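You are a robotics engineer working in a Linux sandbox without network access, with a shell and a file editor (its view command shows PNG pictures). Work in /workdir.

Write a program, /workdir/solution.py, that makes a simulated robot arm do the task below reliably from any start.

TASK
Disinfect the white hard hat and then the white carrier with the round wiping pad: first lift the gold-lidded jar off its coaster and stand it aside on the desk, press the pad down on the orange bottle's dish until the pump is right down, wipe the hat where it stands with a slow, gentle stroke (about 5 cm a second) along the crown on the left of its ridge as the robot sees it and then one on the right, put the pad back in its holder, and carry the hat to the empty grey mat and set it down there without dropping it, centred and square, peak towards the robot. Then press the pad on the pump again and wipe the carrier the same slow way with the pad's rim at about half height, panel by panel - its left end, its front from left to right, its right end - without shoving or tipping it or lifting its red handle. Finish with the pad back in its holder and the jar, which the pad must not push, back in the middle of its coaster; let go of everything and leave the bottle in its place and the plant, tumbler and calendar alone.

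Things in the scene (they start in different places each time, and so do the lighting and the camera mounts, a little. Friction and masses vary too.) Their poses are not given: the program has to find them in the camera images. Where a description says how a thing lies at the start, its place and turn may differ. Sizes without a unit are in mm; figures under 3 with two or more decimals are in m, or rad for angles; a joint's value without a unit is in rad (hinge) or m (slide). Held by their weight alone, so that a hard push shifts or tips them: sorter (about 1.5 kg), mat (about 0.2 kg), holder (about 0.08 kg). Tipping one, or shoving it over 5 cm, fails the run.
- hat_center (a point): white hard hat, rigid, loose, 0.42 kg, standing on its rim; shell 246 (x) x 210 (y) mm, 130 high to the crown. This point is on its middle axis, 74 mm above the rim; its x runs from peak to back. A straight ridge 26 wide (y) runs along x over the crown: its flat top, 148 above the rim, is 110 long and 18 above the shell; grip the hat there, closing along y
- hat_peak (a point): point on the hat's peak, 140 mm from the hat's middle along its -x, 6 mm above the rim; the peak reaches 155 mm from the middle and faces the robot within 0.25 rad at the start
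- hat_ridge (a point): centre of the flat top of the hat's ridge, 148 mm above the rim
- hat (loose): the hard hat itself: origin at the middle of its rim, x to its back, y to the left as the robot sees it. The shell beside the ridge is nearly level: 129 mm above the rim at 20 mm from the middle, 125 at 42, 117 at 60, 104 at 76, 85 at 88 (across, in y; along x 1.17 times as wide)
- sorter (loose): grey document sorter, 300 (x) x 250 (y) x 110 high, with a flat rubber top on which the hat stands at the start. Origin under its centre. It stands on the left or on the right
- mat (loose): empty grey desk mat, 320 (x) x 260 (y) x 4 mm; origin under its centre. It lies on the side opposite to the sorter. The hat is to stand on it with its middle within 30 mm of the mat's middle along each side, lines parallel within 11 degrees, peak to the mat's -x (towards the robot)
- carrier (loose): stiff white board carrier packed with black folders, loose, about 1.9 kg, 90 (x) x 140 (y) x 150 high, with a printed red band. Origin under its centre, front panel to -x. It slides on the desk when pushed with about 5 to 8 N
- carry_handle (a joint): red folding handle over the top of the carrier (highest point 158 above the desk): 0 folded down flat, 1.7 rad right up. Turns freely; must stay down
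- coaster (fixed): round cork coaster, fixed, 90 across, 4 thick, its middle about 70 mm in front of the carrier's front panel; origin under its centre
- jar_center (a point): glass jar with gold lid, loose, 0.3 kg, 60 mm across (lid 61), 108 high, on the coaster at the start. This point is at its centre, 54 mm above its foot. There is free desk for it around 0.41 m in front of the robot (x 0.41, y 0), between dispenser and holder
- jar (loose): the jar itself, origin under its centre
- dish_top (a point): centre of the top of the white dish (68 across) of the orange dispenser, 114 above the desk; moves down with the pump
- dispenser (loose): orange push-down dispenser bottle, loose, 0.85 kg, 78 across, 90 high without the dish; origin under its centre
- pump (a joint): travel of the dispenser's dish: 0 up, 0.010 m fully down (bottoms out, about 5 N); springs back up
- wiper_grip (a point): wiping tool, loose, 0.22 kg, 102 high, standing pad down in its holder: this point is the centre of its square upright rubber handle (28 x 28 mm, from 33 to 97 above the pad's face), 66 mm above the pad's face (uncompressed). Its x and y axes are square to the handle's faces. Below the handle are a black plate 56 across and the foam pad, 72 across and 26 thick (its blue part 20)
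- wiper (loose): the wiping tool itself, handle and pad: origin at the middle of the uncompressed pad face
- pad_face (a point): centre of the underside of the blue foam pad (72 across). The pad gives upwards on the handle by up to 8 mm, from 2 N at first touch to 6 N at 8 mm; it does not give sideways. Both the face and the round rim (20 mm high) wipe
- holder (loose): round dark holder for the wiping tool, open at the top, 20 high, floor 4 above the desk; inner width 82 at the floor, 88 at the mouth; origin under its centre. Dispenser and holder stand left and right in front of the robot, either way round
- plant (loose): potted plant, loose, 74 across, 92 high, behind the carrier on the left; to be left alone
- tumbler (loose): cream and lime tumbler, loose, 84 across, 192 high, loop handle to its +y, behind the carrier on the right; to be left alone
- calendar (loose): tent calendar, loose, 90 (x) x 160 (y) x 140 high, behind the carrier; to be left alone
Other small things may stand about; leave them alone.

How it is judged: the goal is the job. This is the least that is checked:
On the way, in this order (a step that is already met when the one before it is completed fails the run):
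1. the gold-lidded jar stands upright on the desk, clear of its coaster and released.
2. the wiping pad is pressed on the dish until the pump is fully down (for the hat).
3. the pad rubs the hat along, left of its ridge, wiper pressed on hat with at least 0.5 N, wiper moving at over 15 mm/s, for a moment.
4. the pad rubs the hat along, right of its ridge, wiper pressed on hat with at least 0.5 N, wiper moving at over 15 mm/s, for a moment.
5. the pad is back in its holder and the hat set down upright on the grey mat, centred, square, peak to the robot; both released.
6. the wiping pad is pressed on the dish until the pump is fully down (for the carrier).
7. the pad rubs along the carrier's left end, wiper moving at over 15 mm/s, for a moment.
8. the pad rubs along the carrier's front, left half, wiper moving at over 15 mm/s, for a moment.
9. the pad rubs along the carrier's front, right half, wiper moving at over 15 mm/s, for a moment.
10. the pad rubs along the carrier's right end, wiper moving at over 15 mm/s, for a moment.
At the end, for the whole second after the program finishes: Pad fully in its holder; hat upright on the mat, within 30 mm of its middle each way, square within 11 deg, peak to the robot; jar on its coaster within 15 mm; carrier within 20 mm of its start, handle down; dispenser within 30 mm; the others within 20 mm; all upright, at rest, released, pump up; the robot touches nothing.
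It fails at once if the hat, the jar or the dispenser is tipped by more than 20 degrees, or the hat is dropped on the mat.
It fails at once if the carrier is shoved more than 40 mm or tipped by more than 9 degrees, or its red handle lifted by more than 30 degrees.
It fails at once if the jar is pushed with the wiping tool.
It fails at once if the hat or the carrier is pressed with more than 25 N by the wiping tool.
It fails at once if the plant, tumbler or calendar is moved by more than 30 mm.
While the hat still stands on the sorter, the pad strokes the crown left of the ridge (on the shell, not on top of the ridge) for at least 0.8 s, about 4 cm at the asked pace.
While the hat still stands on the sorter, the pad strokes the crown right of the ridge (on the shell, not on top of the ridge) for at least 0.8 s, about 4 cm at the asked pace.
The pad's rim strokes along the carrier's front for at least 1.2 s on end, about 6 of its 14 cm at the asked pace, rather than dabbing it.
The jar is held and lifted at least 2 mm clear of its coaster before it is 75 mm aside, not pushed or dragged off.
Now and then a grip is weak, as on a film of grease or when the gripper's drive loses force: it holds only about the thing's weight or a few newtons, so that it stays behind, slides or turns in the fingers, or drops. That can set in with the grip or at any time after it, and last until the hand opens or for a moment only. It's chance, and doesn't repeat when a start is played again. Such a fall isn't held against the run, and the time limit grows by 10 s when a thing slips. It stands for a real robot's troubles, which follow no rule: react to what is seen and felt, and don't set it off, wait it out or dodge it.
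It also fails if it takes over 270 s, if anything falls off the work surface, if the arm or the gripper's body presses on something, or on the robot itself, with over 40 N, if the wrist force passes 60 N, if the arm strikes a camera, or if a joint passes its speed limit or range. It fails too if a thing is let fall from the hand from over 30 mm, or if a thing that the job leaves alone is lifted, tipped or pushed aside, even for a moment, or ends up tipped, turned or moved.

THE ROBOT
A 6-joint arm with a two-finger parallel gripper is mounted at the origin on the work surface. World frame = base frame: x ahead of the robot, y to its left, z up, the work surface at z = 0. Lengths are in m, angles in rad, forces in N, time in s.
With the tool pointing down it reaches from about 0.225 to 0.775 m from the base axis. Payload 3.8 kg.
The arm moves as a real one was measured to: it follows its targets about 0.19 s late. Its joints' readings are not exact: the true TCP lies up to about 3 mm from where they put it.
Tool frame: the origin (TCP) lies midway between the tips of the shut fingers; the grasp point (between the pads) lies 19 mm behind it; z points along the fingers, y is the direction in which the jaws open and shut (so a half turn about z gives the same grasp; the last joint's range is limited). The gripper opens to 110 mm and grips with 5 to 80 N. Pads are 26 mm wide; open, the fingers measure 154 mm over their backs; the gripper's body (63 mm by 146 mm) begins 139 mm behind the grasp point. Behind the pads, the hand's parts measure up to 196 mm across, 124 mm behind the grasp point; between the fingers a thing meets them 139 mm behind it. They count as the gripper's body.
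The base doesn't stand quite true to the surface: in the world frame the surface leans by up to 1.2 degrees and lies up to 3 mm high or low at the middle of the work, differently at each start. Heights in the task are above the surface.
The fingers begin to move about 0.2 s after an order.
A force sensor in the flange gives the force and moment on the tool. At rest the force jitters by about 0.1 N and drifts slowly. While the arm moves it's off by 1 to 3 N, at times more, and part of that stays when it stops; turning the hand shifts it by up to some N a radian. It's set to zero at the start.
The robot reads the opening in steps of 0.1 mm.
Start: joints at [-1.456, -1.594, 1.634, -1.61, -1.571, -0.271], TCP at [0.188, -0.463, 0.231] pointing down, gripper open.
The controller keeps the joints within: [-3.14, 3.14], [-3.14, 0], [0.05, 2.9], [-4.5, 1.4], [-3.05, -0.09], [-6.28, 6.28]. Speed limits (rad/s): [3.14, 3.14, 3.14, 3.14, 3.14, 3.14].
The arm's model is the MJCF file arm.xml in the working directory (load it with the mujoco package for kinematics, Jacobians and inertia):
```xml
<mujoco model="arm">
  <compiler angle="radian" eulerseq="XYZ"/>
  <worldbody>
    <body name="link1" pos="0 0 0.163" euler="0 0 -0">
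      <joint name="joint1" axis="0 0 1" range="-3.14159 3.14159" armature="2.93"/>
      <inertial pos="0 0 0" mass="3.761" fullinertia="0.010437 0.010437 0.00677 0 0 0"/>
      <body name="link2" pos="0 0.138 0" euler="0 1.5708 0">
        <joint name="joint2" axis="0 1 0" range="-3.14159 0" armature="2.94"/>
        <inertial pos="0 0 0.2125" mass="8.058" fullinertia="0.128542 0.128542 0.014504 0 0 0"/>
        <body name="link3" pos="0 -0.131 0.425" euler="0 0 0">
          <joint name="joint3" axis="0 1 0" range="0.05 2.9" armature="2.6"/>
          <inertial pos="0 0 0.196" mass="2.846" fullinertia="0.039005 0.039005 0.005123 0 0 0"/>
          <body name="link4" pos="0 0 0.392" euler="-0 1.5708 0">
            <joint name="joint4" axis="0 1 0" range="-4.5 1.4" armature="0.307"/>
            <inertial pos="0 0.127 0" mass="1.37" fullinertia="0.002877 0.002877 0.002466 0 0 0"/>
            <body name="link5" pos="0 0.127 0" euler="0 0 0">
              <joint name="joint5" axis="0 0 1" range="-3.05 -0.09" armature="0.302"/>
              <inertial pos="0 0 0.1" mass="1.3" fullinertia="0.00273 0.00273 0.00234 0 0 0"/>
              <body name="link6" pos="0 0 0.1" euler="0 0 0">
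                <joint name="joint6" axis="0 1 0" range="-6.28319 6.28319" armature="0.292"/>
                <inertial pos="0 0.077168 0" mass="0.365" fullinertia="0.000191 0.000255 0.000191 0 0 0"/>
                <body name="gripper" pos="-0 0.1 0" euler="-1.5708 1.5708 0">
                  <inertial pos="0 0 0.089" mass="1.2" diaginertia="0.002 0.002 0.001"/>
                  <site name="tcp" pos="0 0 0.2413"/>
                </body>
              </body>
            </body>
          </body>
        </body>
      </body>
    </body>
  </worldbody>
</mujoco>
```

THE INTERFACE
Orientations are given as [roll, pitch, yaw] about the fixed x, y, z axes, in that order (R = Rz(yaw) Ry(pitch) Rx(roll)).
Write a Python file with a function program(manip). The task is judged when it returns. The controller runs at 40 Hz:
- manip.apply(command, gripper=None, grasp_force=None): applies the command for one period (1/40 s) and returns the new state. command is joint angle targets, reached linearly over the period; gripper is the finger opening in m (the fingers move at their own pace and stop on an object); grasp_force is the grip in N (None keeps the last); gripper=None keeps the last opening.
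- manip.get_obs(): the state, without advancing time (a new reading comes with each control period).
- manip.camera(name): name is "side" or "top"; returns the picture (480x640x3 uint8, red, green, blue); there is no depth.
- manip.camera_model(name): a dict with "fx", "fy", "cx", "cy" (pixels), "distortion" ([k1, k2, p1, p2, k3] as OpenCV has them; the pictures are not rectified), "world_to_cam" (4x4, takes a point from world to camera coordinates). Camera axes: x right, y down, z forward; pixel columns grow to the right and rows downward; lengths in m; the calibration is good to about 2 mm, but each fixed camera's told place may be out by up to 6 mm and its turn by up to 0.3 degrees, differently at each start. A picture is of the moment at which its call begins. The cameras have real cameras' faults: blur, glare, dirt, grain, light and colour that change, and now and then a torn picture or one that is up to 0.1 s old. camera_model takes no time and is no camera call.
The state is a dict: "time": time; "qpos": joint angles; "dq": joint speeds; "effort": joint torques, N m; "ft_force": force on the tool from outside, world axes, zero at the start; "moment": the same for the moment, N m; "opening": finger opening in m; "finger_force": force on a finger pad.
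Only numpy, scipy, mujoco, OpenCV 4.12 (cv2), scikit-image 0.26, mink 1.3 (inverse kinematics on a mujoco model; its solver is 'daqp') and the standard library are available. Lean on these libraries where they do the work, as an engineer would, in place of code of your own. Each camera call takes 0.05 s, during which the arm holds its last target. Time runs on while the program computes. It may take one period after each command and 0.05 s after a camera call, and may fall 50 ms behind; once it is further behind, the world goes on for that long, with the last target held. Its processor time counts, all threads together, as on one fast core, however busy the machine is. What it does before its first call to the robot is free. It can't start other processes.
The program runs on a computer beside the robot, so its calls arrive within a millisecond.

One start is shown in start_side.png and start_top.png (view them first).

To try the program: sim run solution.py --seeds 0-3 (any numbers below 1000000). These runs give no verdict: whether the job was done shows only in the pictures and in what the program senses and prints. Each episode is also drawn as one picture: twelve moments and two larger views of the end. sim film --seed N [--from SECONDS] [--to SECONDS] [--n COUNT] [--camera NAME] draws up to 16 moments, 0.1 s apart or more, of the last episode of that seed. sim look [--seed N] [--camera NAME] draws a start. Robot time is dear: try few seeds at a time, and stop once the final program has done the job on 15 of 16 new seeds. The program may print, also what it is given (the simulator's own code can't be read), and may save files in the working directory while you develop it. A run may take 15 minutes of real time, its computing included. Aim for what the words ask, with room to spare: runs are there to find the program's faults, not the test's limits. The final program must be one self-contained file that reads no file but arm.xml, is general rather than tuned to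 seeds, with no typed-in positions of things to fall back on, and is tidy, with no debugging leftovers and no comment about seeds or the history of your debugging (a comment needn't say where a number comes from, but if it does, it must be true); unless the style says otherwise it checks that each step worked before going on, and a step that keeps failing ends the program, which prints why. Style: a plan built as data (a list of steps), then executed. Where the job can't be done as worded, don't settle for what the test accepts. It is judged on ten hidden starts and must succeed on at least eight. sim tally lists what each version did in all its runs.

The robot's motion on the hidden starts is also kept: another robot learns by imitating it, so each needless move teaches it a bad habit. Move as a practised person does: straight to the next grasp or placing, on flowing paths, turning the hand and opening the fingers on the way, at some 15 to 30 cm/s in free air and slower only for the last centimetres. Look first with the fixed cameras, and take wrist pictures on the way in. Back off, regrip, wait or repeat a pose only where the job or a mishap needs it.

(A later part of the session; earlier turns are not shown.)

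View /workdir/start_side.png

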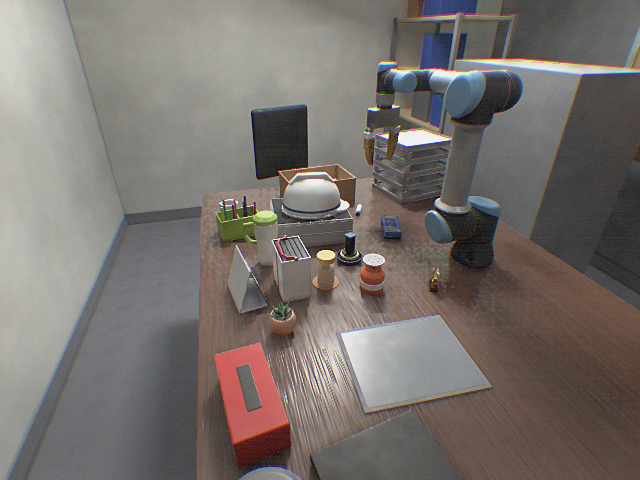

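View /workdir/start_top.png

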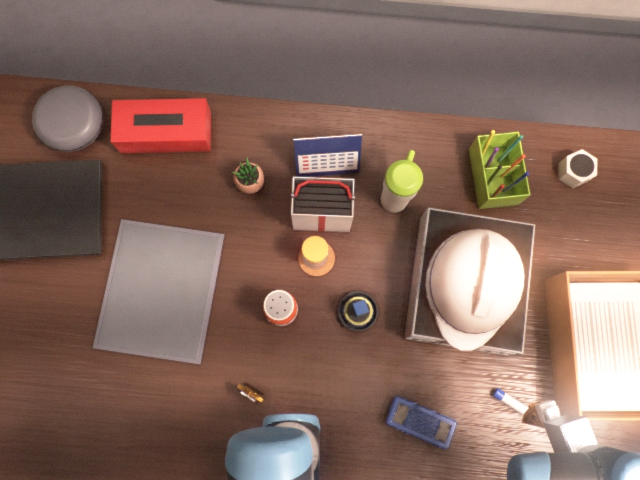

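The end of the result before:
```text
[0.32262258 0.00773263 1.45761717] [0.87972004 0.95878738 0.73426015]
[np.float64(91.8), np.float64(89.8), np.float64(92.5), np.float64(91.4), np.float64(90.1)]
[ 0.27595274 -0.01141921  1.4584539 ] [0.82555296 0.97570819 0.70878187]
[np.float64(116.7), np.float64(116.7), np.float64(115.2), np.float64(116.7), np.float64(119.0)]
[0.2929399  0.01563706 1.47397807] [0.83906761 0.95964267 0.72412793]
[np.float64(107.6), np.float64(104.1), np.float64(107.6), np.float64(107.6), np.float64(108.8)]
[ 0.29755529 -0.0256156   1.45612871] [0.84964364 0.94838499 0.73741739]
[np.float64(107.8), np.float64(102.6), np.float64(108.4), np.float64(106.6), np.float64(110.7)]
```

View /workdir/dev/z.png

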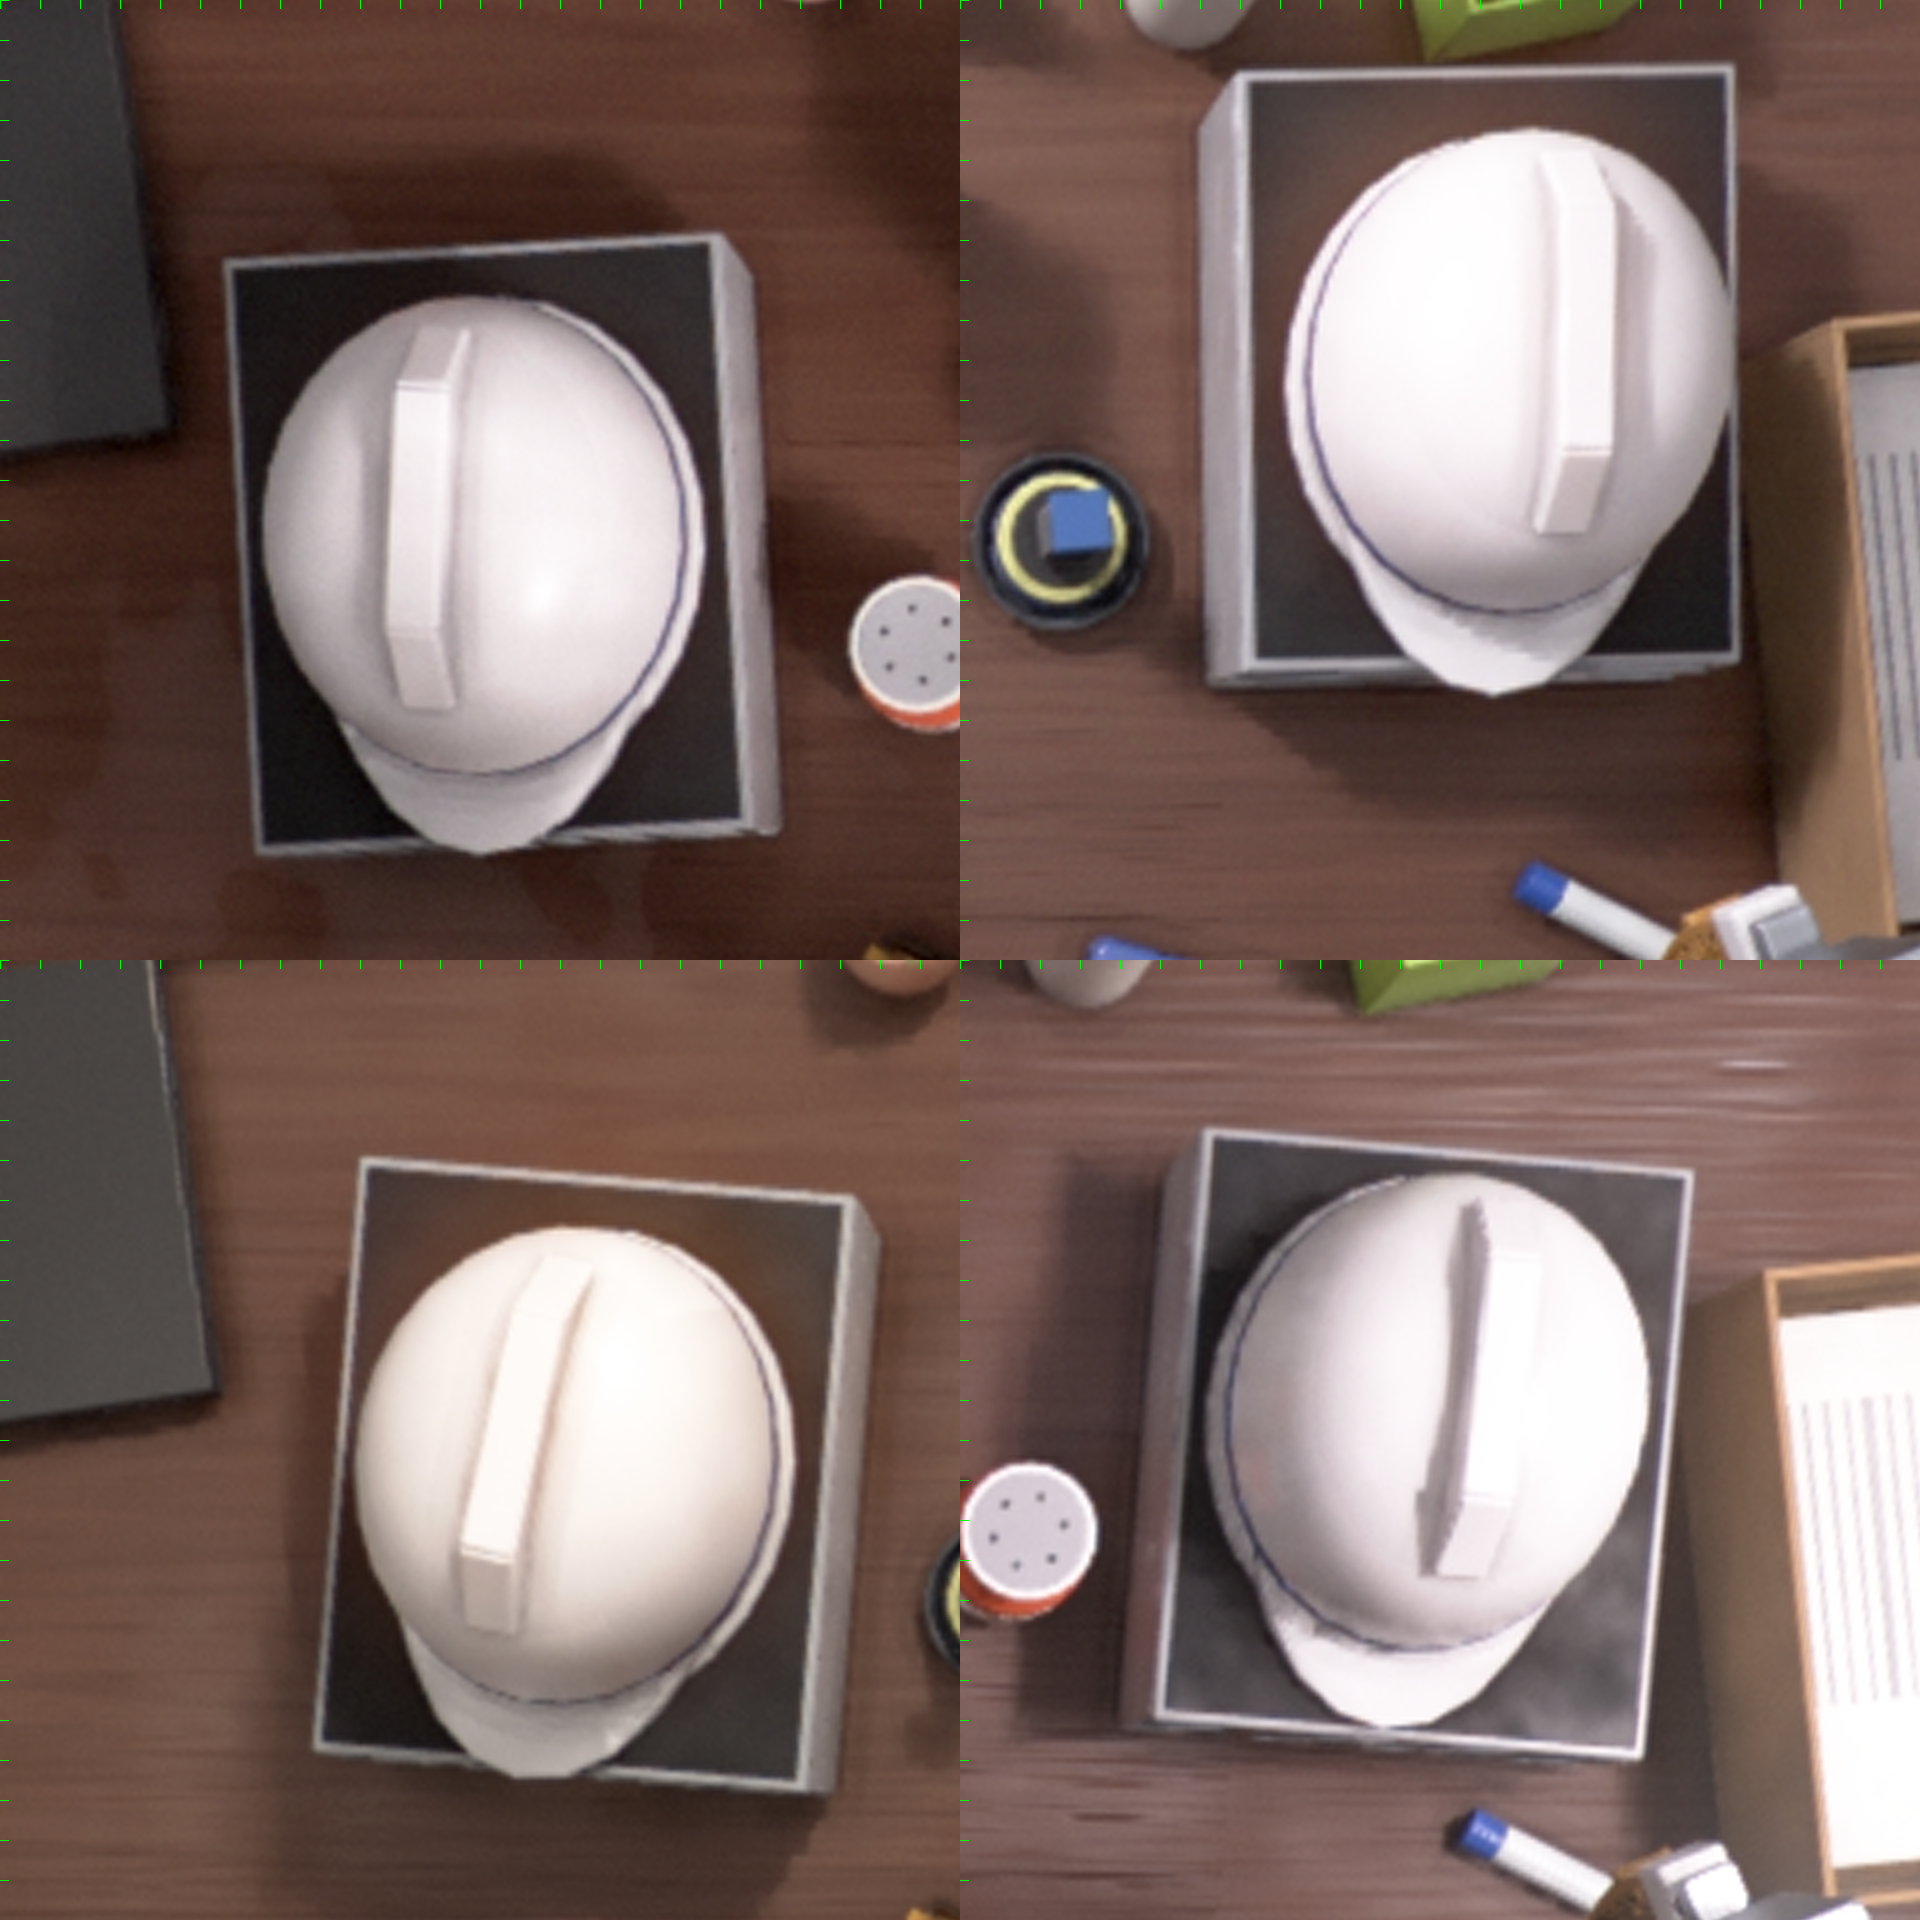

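```bash
cd /workdir/dev; cat > vision.py <<'E'
import cv2
import numpy as np
from scipy.optimize import least_squares


class Failure(Exception):
    """A step that cannot be completed; the message says why."""


def turn(yaw):
    c, s = np.cos(yaw), np.sin(yaw)
    return np.array([[c, -s], [s, c]])


def unit(yaw):
    return np.array([np.cos(yaw), np.sin(yaw)])


def wrap(angle, period=2 * np.pi):
    return (angle + period / 2) % period - period / 2

# ---------------------------------------------------------------- vision

# Colour mixes (red, green, blue) in which an outline's inside is the brighter side.
LIGHT, DARK = (.33, .34, .33), (-.33, -.34, -.33)
GOLD, CORK, BLUE = (0, 1, -.6), (.8, .3, -.8), (-.7, 0, 1)
GREY, WHITE, GREEN = (-.5, .3, .8), (0, .4, .6), (-.3, 1, -.7)
CLAY = (.7, .3, 0)


def ring(radius, z, mix, n=36):
    """An outline: points and outward normals in the thing's frame, height, colour mix."""
    normals = unit(np.linspace(0, 2 * np.pi, n, endpoint=False)).T
    return radius * normals, normals, z, mix


def box(size_x, size_y, z, mix, n=10, sides=(0, 1, 2, 3)):
    half, along = np.array([size_x, size_y]) / 2, np.linspace(-.8, .8, n)
    points = [np.c_[np.ones(n), along] @ turn(k * np.pi / 2).T * half for k in sides]
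    normals = [np.tile(unit(k * np.pi / 2), (n, 1)) for k in sides]
    return np.vstack(points), np.vstack(normals), z, mix

HP=dict(a=.123,b=.105,pc=.075,pb=.072,r1=.096,r2=.099,k=1.17)
def hat_outline(z, eye=None):
    """The hat's brim and peak; given the eye in the hat's frame, also the dome that hides them."""
    t = np.linspace(0, 2 * np.pi, 180, endpoint=False)
    circle = unit(t).T
    shapes = [circle * [HP['a'], HP['b']], circle * [.155-HP['pc'], HP['pb']] - [HP['pc'], 0]]
    if eye is not None:
        dome = [eye[:2] + (circle * [HP['k'] * r, r] - eye[:2]) * (eye[2] - z) / (eye[2] - z - h)
                for r, h in ((.076, .104), (.088, .085), (HP['r1'], .055), (HP['r2'], .025))]
        shapes.append(cv2.convexHull(np.vstack(dome).astype(np.float32))[:, 0].astype(float))
    radius = np.max([np.interp(t, np.arctan2(s[:, 1], s[:, 0]), np.hypot(*s.T), period=2 * np.pi)
                     for s in shapes], axis=0)
    points = circle * radius[:, None]
    normals = (np.roll(points, -1, 0) - np.roll(points, 1, 0)) @ turn(np.pi / 2)
    return points[::2], (normals / np.hypot(*normals.T)[:, None])[::2], z, LIGHT


class View:
    """One picture of the top camera, searched for outlines of known size and height."""
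    CELL = .002

    def __init__(self, model, frames):
        self.picture = np.median(frames, axis=0).astype(np.float32)
        self.to_cam = np.array(model["world_to_cam"])
        self.eye = np.linalg.inv(self.to_cam)[:3, 3]
        self.focal = np.array([model["fx"], model["fy"]])
        self.centre = np.array([model["cx"], model["cy"]])
        self.k1 = model["distortion"][0]

    def pixels(self, xy, z):
        p = xy @ self.to_cam[:3, :2].T + (z * self.to_cam[:3, 2] + self.to_cam[:3, 3])
        p = p[..., :2] / p[..., 2:]
        return p * (1 + self.k1 * (p * p).sum(-1, keepdims=True)) * self.focal + self.centre

    def sample(self, xy, z, mix):
        uv = self.pixels(xy, z).astype(np.float32)
        return cv2.remap(self.picture, uv, None, cv2.INTER_CUBIC,
                         borderMode=cv2.BORDER_REPLICATE) @ np.float32(mix)

    def search(self, outlines, area, yaws=(0,)):
        """Best (x, y, yaw) in the area (x0, x1, y0, y1), and the share of edge found there."""
        pad = int(max(np.hypot(*o[0].T).max() for o in outlines) / self.CELL) + 2
        nx, ny = int((area[1] - area[0]) / self.CELL), int((area[3] - area[2]) / self.CELL)
        grid = np.stack(np.mgrid[-pad:nx + pad, -pad:ny + pad], -1) * self.CELL + [area[0], area[2]]
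        slopes = []
        for _, _, z, mix in outlines:
            flat = cv2.GaussianBlur(self.sample(grid, z, mix), (0, 0), .9)
            gx, gy = np.gradient(flat)
            size = np.hypot(gx, gy) + 3
            slopes.append((gx / size, gy / size))
        best = (-np.inf, None)
        for yaw in yaws:
            score = np.zeros((nx, ny), np.float32)
            for (points, normals, _, _), (gx, gy) in zip(outlines, slopes):
                cells = np.rint(points @ turn(yaw).T / self.CELL).astype(int) + pad
                weights = np.float32(normals @ turn(yaw).T / len(points) / len(outlines))
                for (i, j), (wx, wy) in zip(cells, weights):
                    score -= wx * gx[i:i + nx, j:j + ny] + wy * gy[i:i + nx, j:j + ny]
            i, j = np.unravel_index(score.argmax(), score.shape)
            if score[i, j] > best[0]:
                best = (score[i, j], np.r_[grid[i + pad, j + pad], yaw])
        return best[1], best[0]

    def edges(self, outlines, pose, reach):
        """Where each outline point's edge really lies, along its normal."""
        steps = np.arange(-reach, reach + 1e-9, .0004)
        rows = []
        for points, normals, z, mix in outlines:
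            p, n = points @ turn(pose[2]).T + pose[:2], normals @ turn(pose[2]).T
            lines = self.sample(p[:, None] + steps[None, :, None] * n[:, None], z, mix)
            fall = -np.gradient(cv2.GaussianBlur(lines, (0, 1), 2), axis=1)
            k = fall.argmax(1)
            strength = fall.max(1)
            weight = np.clip(strength / max(np.median(strength), .3), 0, 1) * (k > 0) * (k < len(steps) - 1)
            rows.append(np.c_[points, p + steps[k, None] * n, n, weight])
        return np.vstack(rows)

    def refine(self, outlines, pose):
        for reach in (.007, .004):
            e = self.edges(outlines, pose, reach)

            def miss(p):
                off = (e[:, 2:4] - e[:, :2] @ turn(p[2]).T - p[:2]) * e[:, 4:6]
                return (off.sum(1) - p[3]) * e[:, 6] * 1000

            start = np.r_[pose, 0]      # the fourth unknown is the glow that widens bright things
            fit = least_squares(lambda p: np.r_[miss(p), (p - start)[2:] * [3, 500]], start,
                                loss="soft_l1", f_scale=.5, x_scale=[1, 1, 20, 1])
            pose = fit.x[:3]
        self.last=(fit.x[3]*1000,np.median(abs(fit.fun)))
        return pose

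JAR=lambda z:[ring(.0305,z+.106,GOLD)]
COASTER=[ring(.045,.004,CORK)]
DISH=[ring(.034,.113,WHITE)]
WIPER=[box(.028,.028,.106,BLUE,6), ring(.035,.030,GOLD), ring(.028,.032,tuple(-np.array(GOLD)))]
HOLDER=[ring(.047,.02,(-1,0,.3))]
CARRIER=[box(.09,.14,.15,LIGHT,sides=(0,1,3)),box(.082,.132,.15,DARK),box(.09,.14,0.,WHITE,sides=(2,))]
MAT=[box(.32,.26,.004,GREY,16)]
SORTER=[box(.292,.242,.11,DARK,16)]
PLANT=[ring(.037,.04,CLAY),ring(.026,.06,GREEN)]
TUMBLER=[ring(.042,.18,GREEN)]
E
cat > tv.py <<'E'
from util import *
from vision import *
import time,sys
def survey(v):
    R={}
    def f(n,o,area,yaws=(0,)):
        p,s=v.search(o,area,yaws);p=v.refine(o,p);R[n]=(p,s,o,v.last);return p
    c=f('car',CARRIER,(.5,.75,-.15,.15),np.arange(-.3,.31,.06))
    m=c[:2]-.115*unit(c[2])
    f('jar',JAR(.004),(m[0]-.04,m[0]+.04,m[1]-.05,m[1]+.05))
    m=R['jar'][0]
    f('coa',COASTER,(m[0]-.02,m[0]+.02,m[1]-.02,m[1]+.02))
    w=f('wip',WIPER,(.3,.58,-.26,.26),np.arange(-.75,.8,.26))
    f('hol',HOLDER,(w[0]-.012,w[0]+.012,w[1]-.012,w[1]+.012))
    f('dish',DISH,(.3,.58,-.26,-.05) if w[1]>0 else (.3,.58,.05,.26))
    p,s=v.search([hat_outline(.113)],(.36,.65,-.5,.5),np.arange(-.4,.41,.1))
    for i in range(2):
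        o=[hat_outline(.113,np.r_[(v.eye[:2]-p[:2])@turn(p[2]),v.eye[2]])]
        p,s=v.search(o,(p[0]-.02,p[0]+.02,p[1]-.02,p[1]+.02),p[2]+np.arange(-.2,.21,.04))
    p=v.refine(o,p);R['hat']=(p,s,o,v.last)
    f('sor',SORTER,(p[0]-.05,p[0]+.05,p[1]-.05,p[1]+.05),np.arange(-.3,.31,.025))
    f('mat',MAT,(.38,.65,-.48,-.24) if p[1]>0 else (.38,.65,.24,.48),np.arange(-.3,.31,.025))
    f('pla',PLANT,(.62,.85,.05,.3))
    f('tum',TUMBLER,(.62,.88,-.32,-.05))
    return R
if __name__=='__main__':
  ims=[];A={}
  for s in range(24):
    d=load(s);t=time.time();v=View(d['top_m'],d['top']);R=survey(v);t=time.time()-t
    A[s]=R
    im=cv2.resize(v.picture.astype(np.uint8),None,fx=2,fy=2,interpolation=cv2.INTER_CUBIC)
    for n,(p,sc,o,l) in R.items():
        for pts,_,z,_ in o:
            for u in v.pixels(pts@turn(p[2]).T+p[:2],z): cv2.circle(im,tuple(np.rint(u*2+.5).astype(int)),1,(0,255,0),-1)
    ims.append(cv2.resize(im[200:800,150:1130],None,fx=.68,fy=.68,interpolation=cv2.INTER_AREA))
  print(t)
  np.set_printoptions(precision=3,suppress=True,linewidth=200)
  for n in R:
    P=np.array([A[s][n][0] for s in A]);P[:,1]=abs(P[:,1]) if n not in('car','jar') else P[:,1]
    print(n,P.min(0),P.max(0),'score',np.sort([A[s][n][1] for s in A])[[0,1,2,12]],'glow',np.percentile([A[s][n][3][0] for s in A],[0,50,100]),'res',np.percentile([A[s][n][3][1] for s in A],[50,100]))
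  for a,b in(('jar','coa'),('wip','hol'),('hat','sor')):
    D=np.array([A[s][a][0]-A[s][b][0] for s in A]);print(a,b,D.mean(0)*1000,D.std(0)*1000,abs(D).max(0)*1000)
  for n in('coa','dish','hol','pla','tum'):
    print(n,np.array([(A[s][n][0][:2]-A[s]['car'][0][:2])@turn(A[s]['car'][0][2]) for s in A]).T)
  pickle.dump(A,open('A.pkl','wb'))
  for b in range(2): cv2.imwrite(f'o{b}.png',np.vstack([np.hstack(ims[12*b+i*3:12*b+i*3+3]) for i in range(4)])[...,::-1])
E
python tv.py
```

View /workdir/dev/o0.png

```text
0.3325669765472412
car [ 0.568 -0.063 -0.102] [0.695 0.078 0.118] score [0.726 0.757 0.764 0.823] glow [-0.015  0.48   0.773] res [0.339 0.888]
jar [ 0.45  -0.057 -0.   ] [0.584 0.082 0.   ] score [0.717 0.744 0.824 0.88 ] glow [-0.394 -0.098  1.022] res [0.163 0.325]
coa [ 0.45   0.004 -0.   ] [0.583 0.081 0.   ] score [0.547 0.633 0.646 0.739] glow [-0.418  0.154  0.803] res [0.257 0.537]
wip [ 0.391  0.074 -0.847] [0.482 0.191 0.609] score [0.829 0.839 0.841 0.875] glow [-0.61  -0.088  0.178] res [0.365 0.715]
hol [ 0.39   0.073 -0.   ] [0.482 0.192 0.   ] score [0.577 0.591 0.618 0.68 ] glow [-2.53  -2.343  0.979] res [0.196 1.018]
dish [ 0.367  0.082 -0.   ] [0.494 0.191 0.   ] score [0.895 0.912 0.93  0.943] glow [-0.003  0.315  1.105] res [0.148 0.195]
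hat [ 0.44   0.308 -0.226] [0.571 0.397 0.128] score [0.858 0.864 0.868 0.903] glow [-1.217 -0.356  0.398] res [0.393 0.549]
sor [ 0.438  0.303 -0.102] [0.559 0.398 0.093] score [0.288 0.463 0.465 0.676] glow [-2.302 -1.081  0.342] res [0.192 0.32 ]
mat [ 0.463  0.321 -0.102] [0.566 0.391 0.1  ] score [0.688 0.801 0.803 0.859] glow [-1.587 -0.191  1.059] res [0.205 0.314]
pla [ 0.726  0.115 -0.   ] [0.83  0.201 0.983] score [0.448 0.45  0.461 0.524] glow [-1.302  0.356  2.109] res [0.811 1.205]
tum [ 0.729  0.179 -0.   ] [0.812 0.298 0.   ] score [0.457 0.771 0.784 0.837] glow [-0.226  0.486  1.451] res [0.317 0.533]
jar coa [ 0.4    0.472 -0.   ] [3.663 3.195 0.001] [6.6   6.366 0.001]
wip hol [  -0.156   -0.167 -156.353] [  1.026   1.422 406.639] [  2.428   5.144 847.338]
hat sor [  0.282  -0.299 -32.485] [ 9.77   4.378 82.104] [ 29.435   8.875 156.842]
coa [[-0.114 -0.117 -0.113 -0.111 -0.112 -0.115 -0.119 -0.11  -0.115 -0.115 -0.114 -0.115 -0.109 -0.12  -0.112 -0.118 -0.118 -0.114 -0.113 -0.114 -0.12  -0.12  -0.12  -0.113]
 [-0.006 -0.011 -0.003  0.008 -0.013  0.01   0.014  0.006  0.004 -0.009 -0.013  0.011 -0.011  0.013  0.018  0.004 -0.005 -0.017  0.006  0.008 -0.009  0.018 -0.006  0.004]]
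dish [[-0.17  -0.244 -0.202 -0.177 -0.221 -0.188 -0.201 -0.202 -0.218 -0.137 -0.162 -0.235 -0.238 -0.203 -0.203 -0.247 -0.164 -0.16  -0.246 -0.208 -0.075 -0.225 -0.18  -0.233]
 [ 0.092 -0.25  -0.107  0.105 -0.217  0.105 -0.102  0.129  0.102 -0.143 -0.171 -0.119  0.132  0.116  0.091 -0.209  0.149  0.171 -0.173 -0.153  0.151  0.149 -0.141 -0.065]]
hol [[-0.207 -0.206 -0.175 -0.165 -0.255 -0.192 -0.258 -0.28  -0.143 -0.15  -0.218 -0.134 -0.178 -0.226 -0.138 -0.225 -0.209 -0.192 -0.236 -0.22  -0.191 -0.241 -0.193 -0.225]
 [-0.138  0.071  0.18  -0.169  0.087 -0.121  0.114 -0.096 -0.138  0.179  0.044  0.194 -0.183 -0.154 -0.191  0.133 -0.105 -0.12   0.102  0.169 -0.201 -0.082  0.129  0.13 ]]
pla [[0.124 0.056 0.152 0.11  0.102 0.153 0.091 0.121 0.163 0.196 0.081 0.137 0.129 0.116 0.181 0.055 0.13  0.177 0.14  0.125 0.223 0.047 0.183 0.139]
 [0.156 0.147 0.133 0.238 0.111 0.121 0.204 0.159 0.194 0.19  0.135 0.199 0.137 0.147 0.123 0.14  0.188 0.173 0.086 0.179 0.067 0.208 0.166 0.188]]
tum [[ 0.123  0.107  0.07   0.135  0.099  0.168  0.101  0.066  0.139  0.194  0.117  0.196  0.11   0.139  0.154  0.1    0.114  0.184  0.053  0.119  0.166  0.129  0.157  0.126]
 [-0.226 -0.269 -0.238 -0.223 -0.317 -0.272 -0.132 -0.244 -0.253 -0.187 -0.265 -0.243 -0.298 -0.231 -0.284 -0.245 -0.256 -0.234 -0.274 -0.195 -0.273 -0.159 -0.215 -0.173]]
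```

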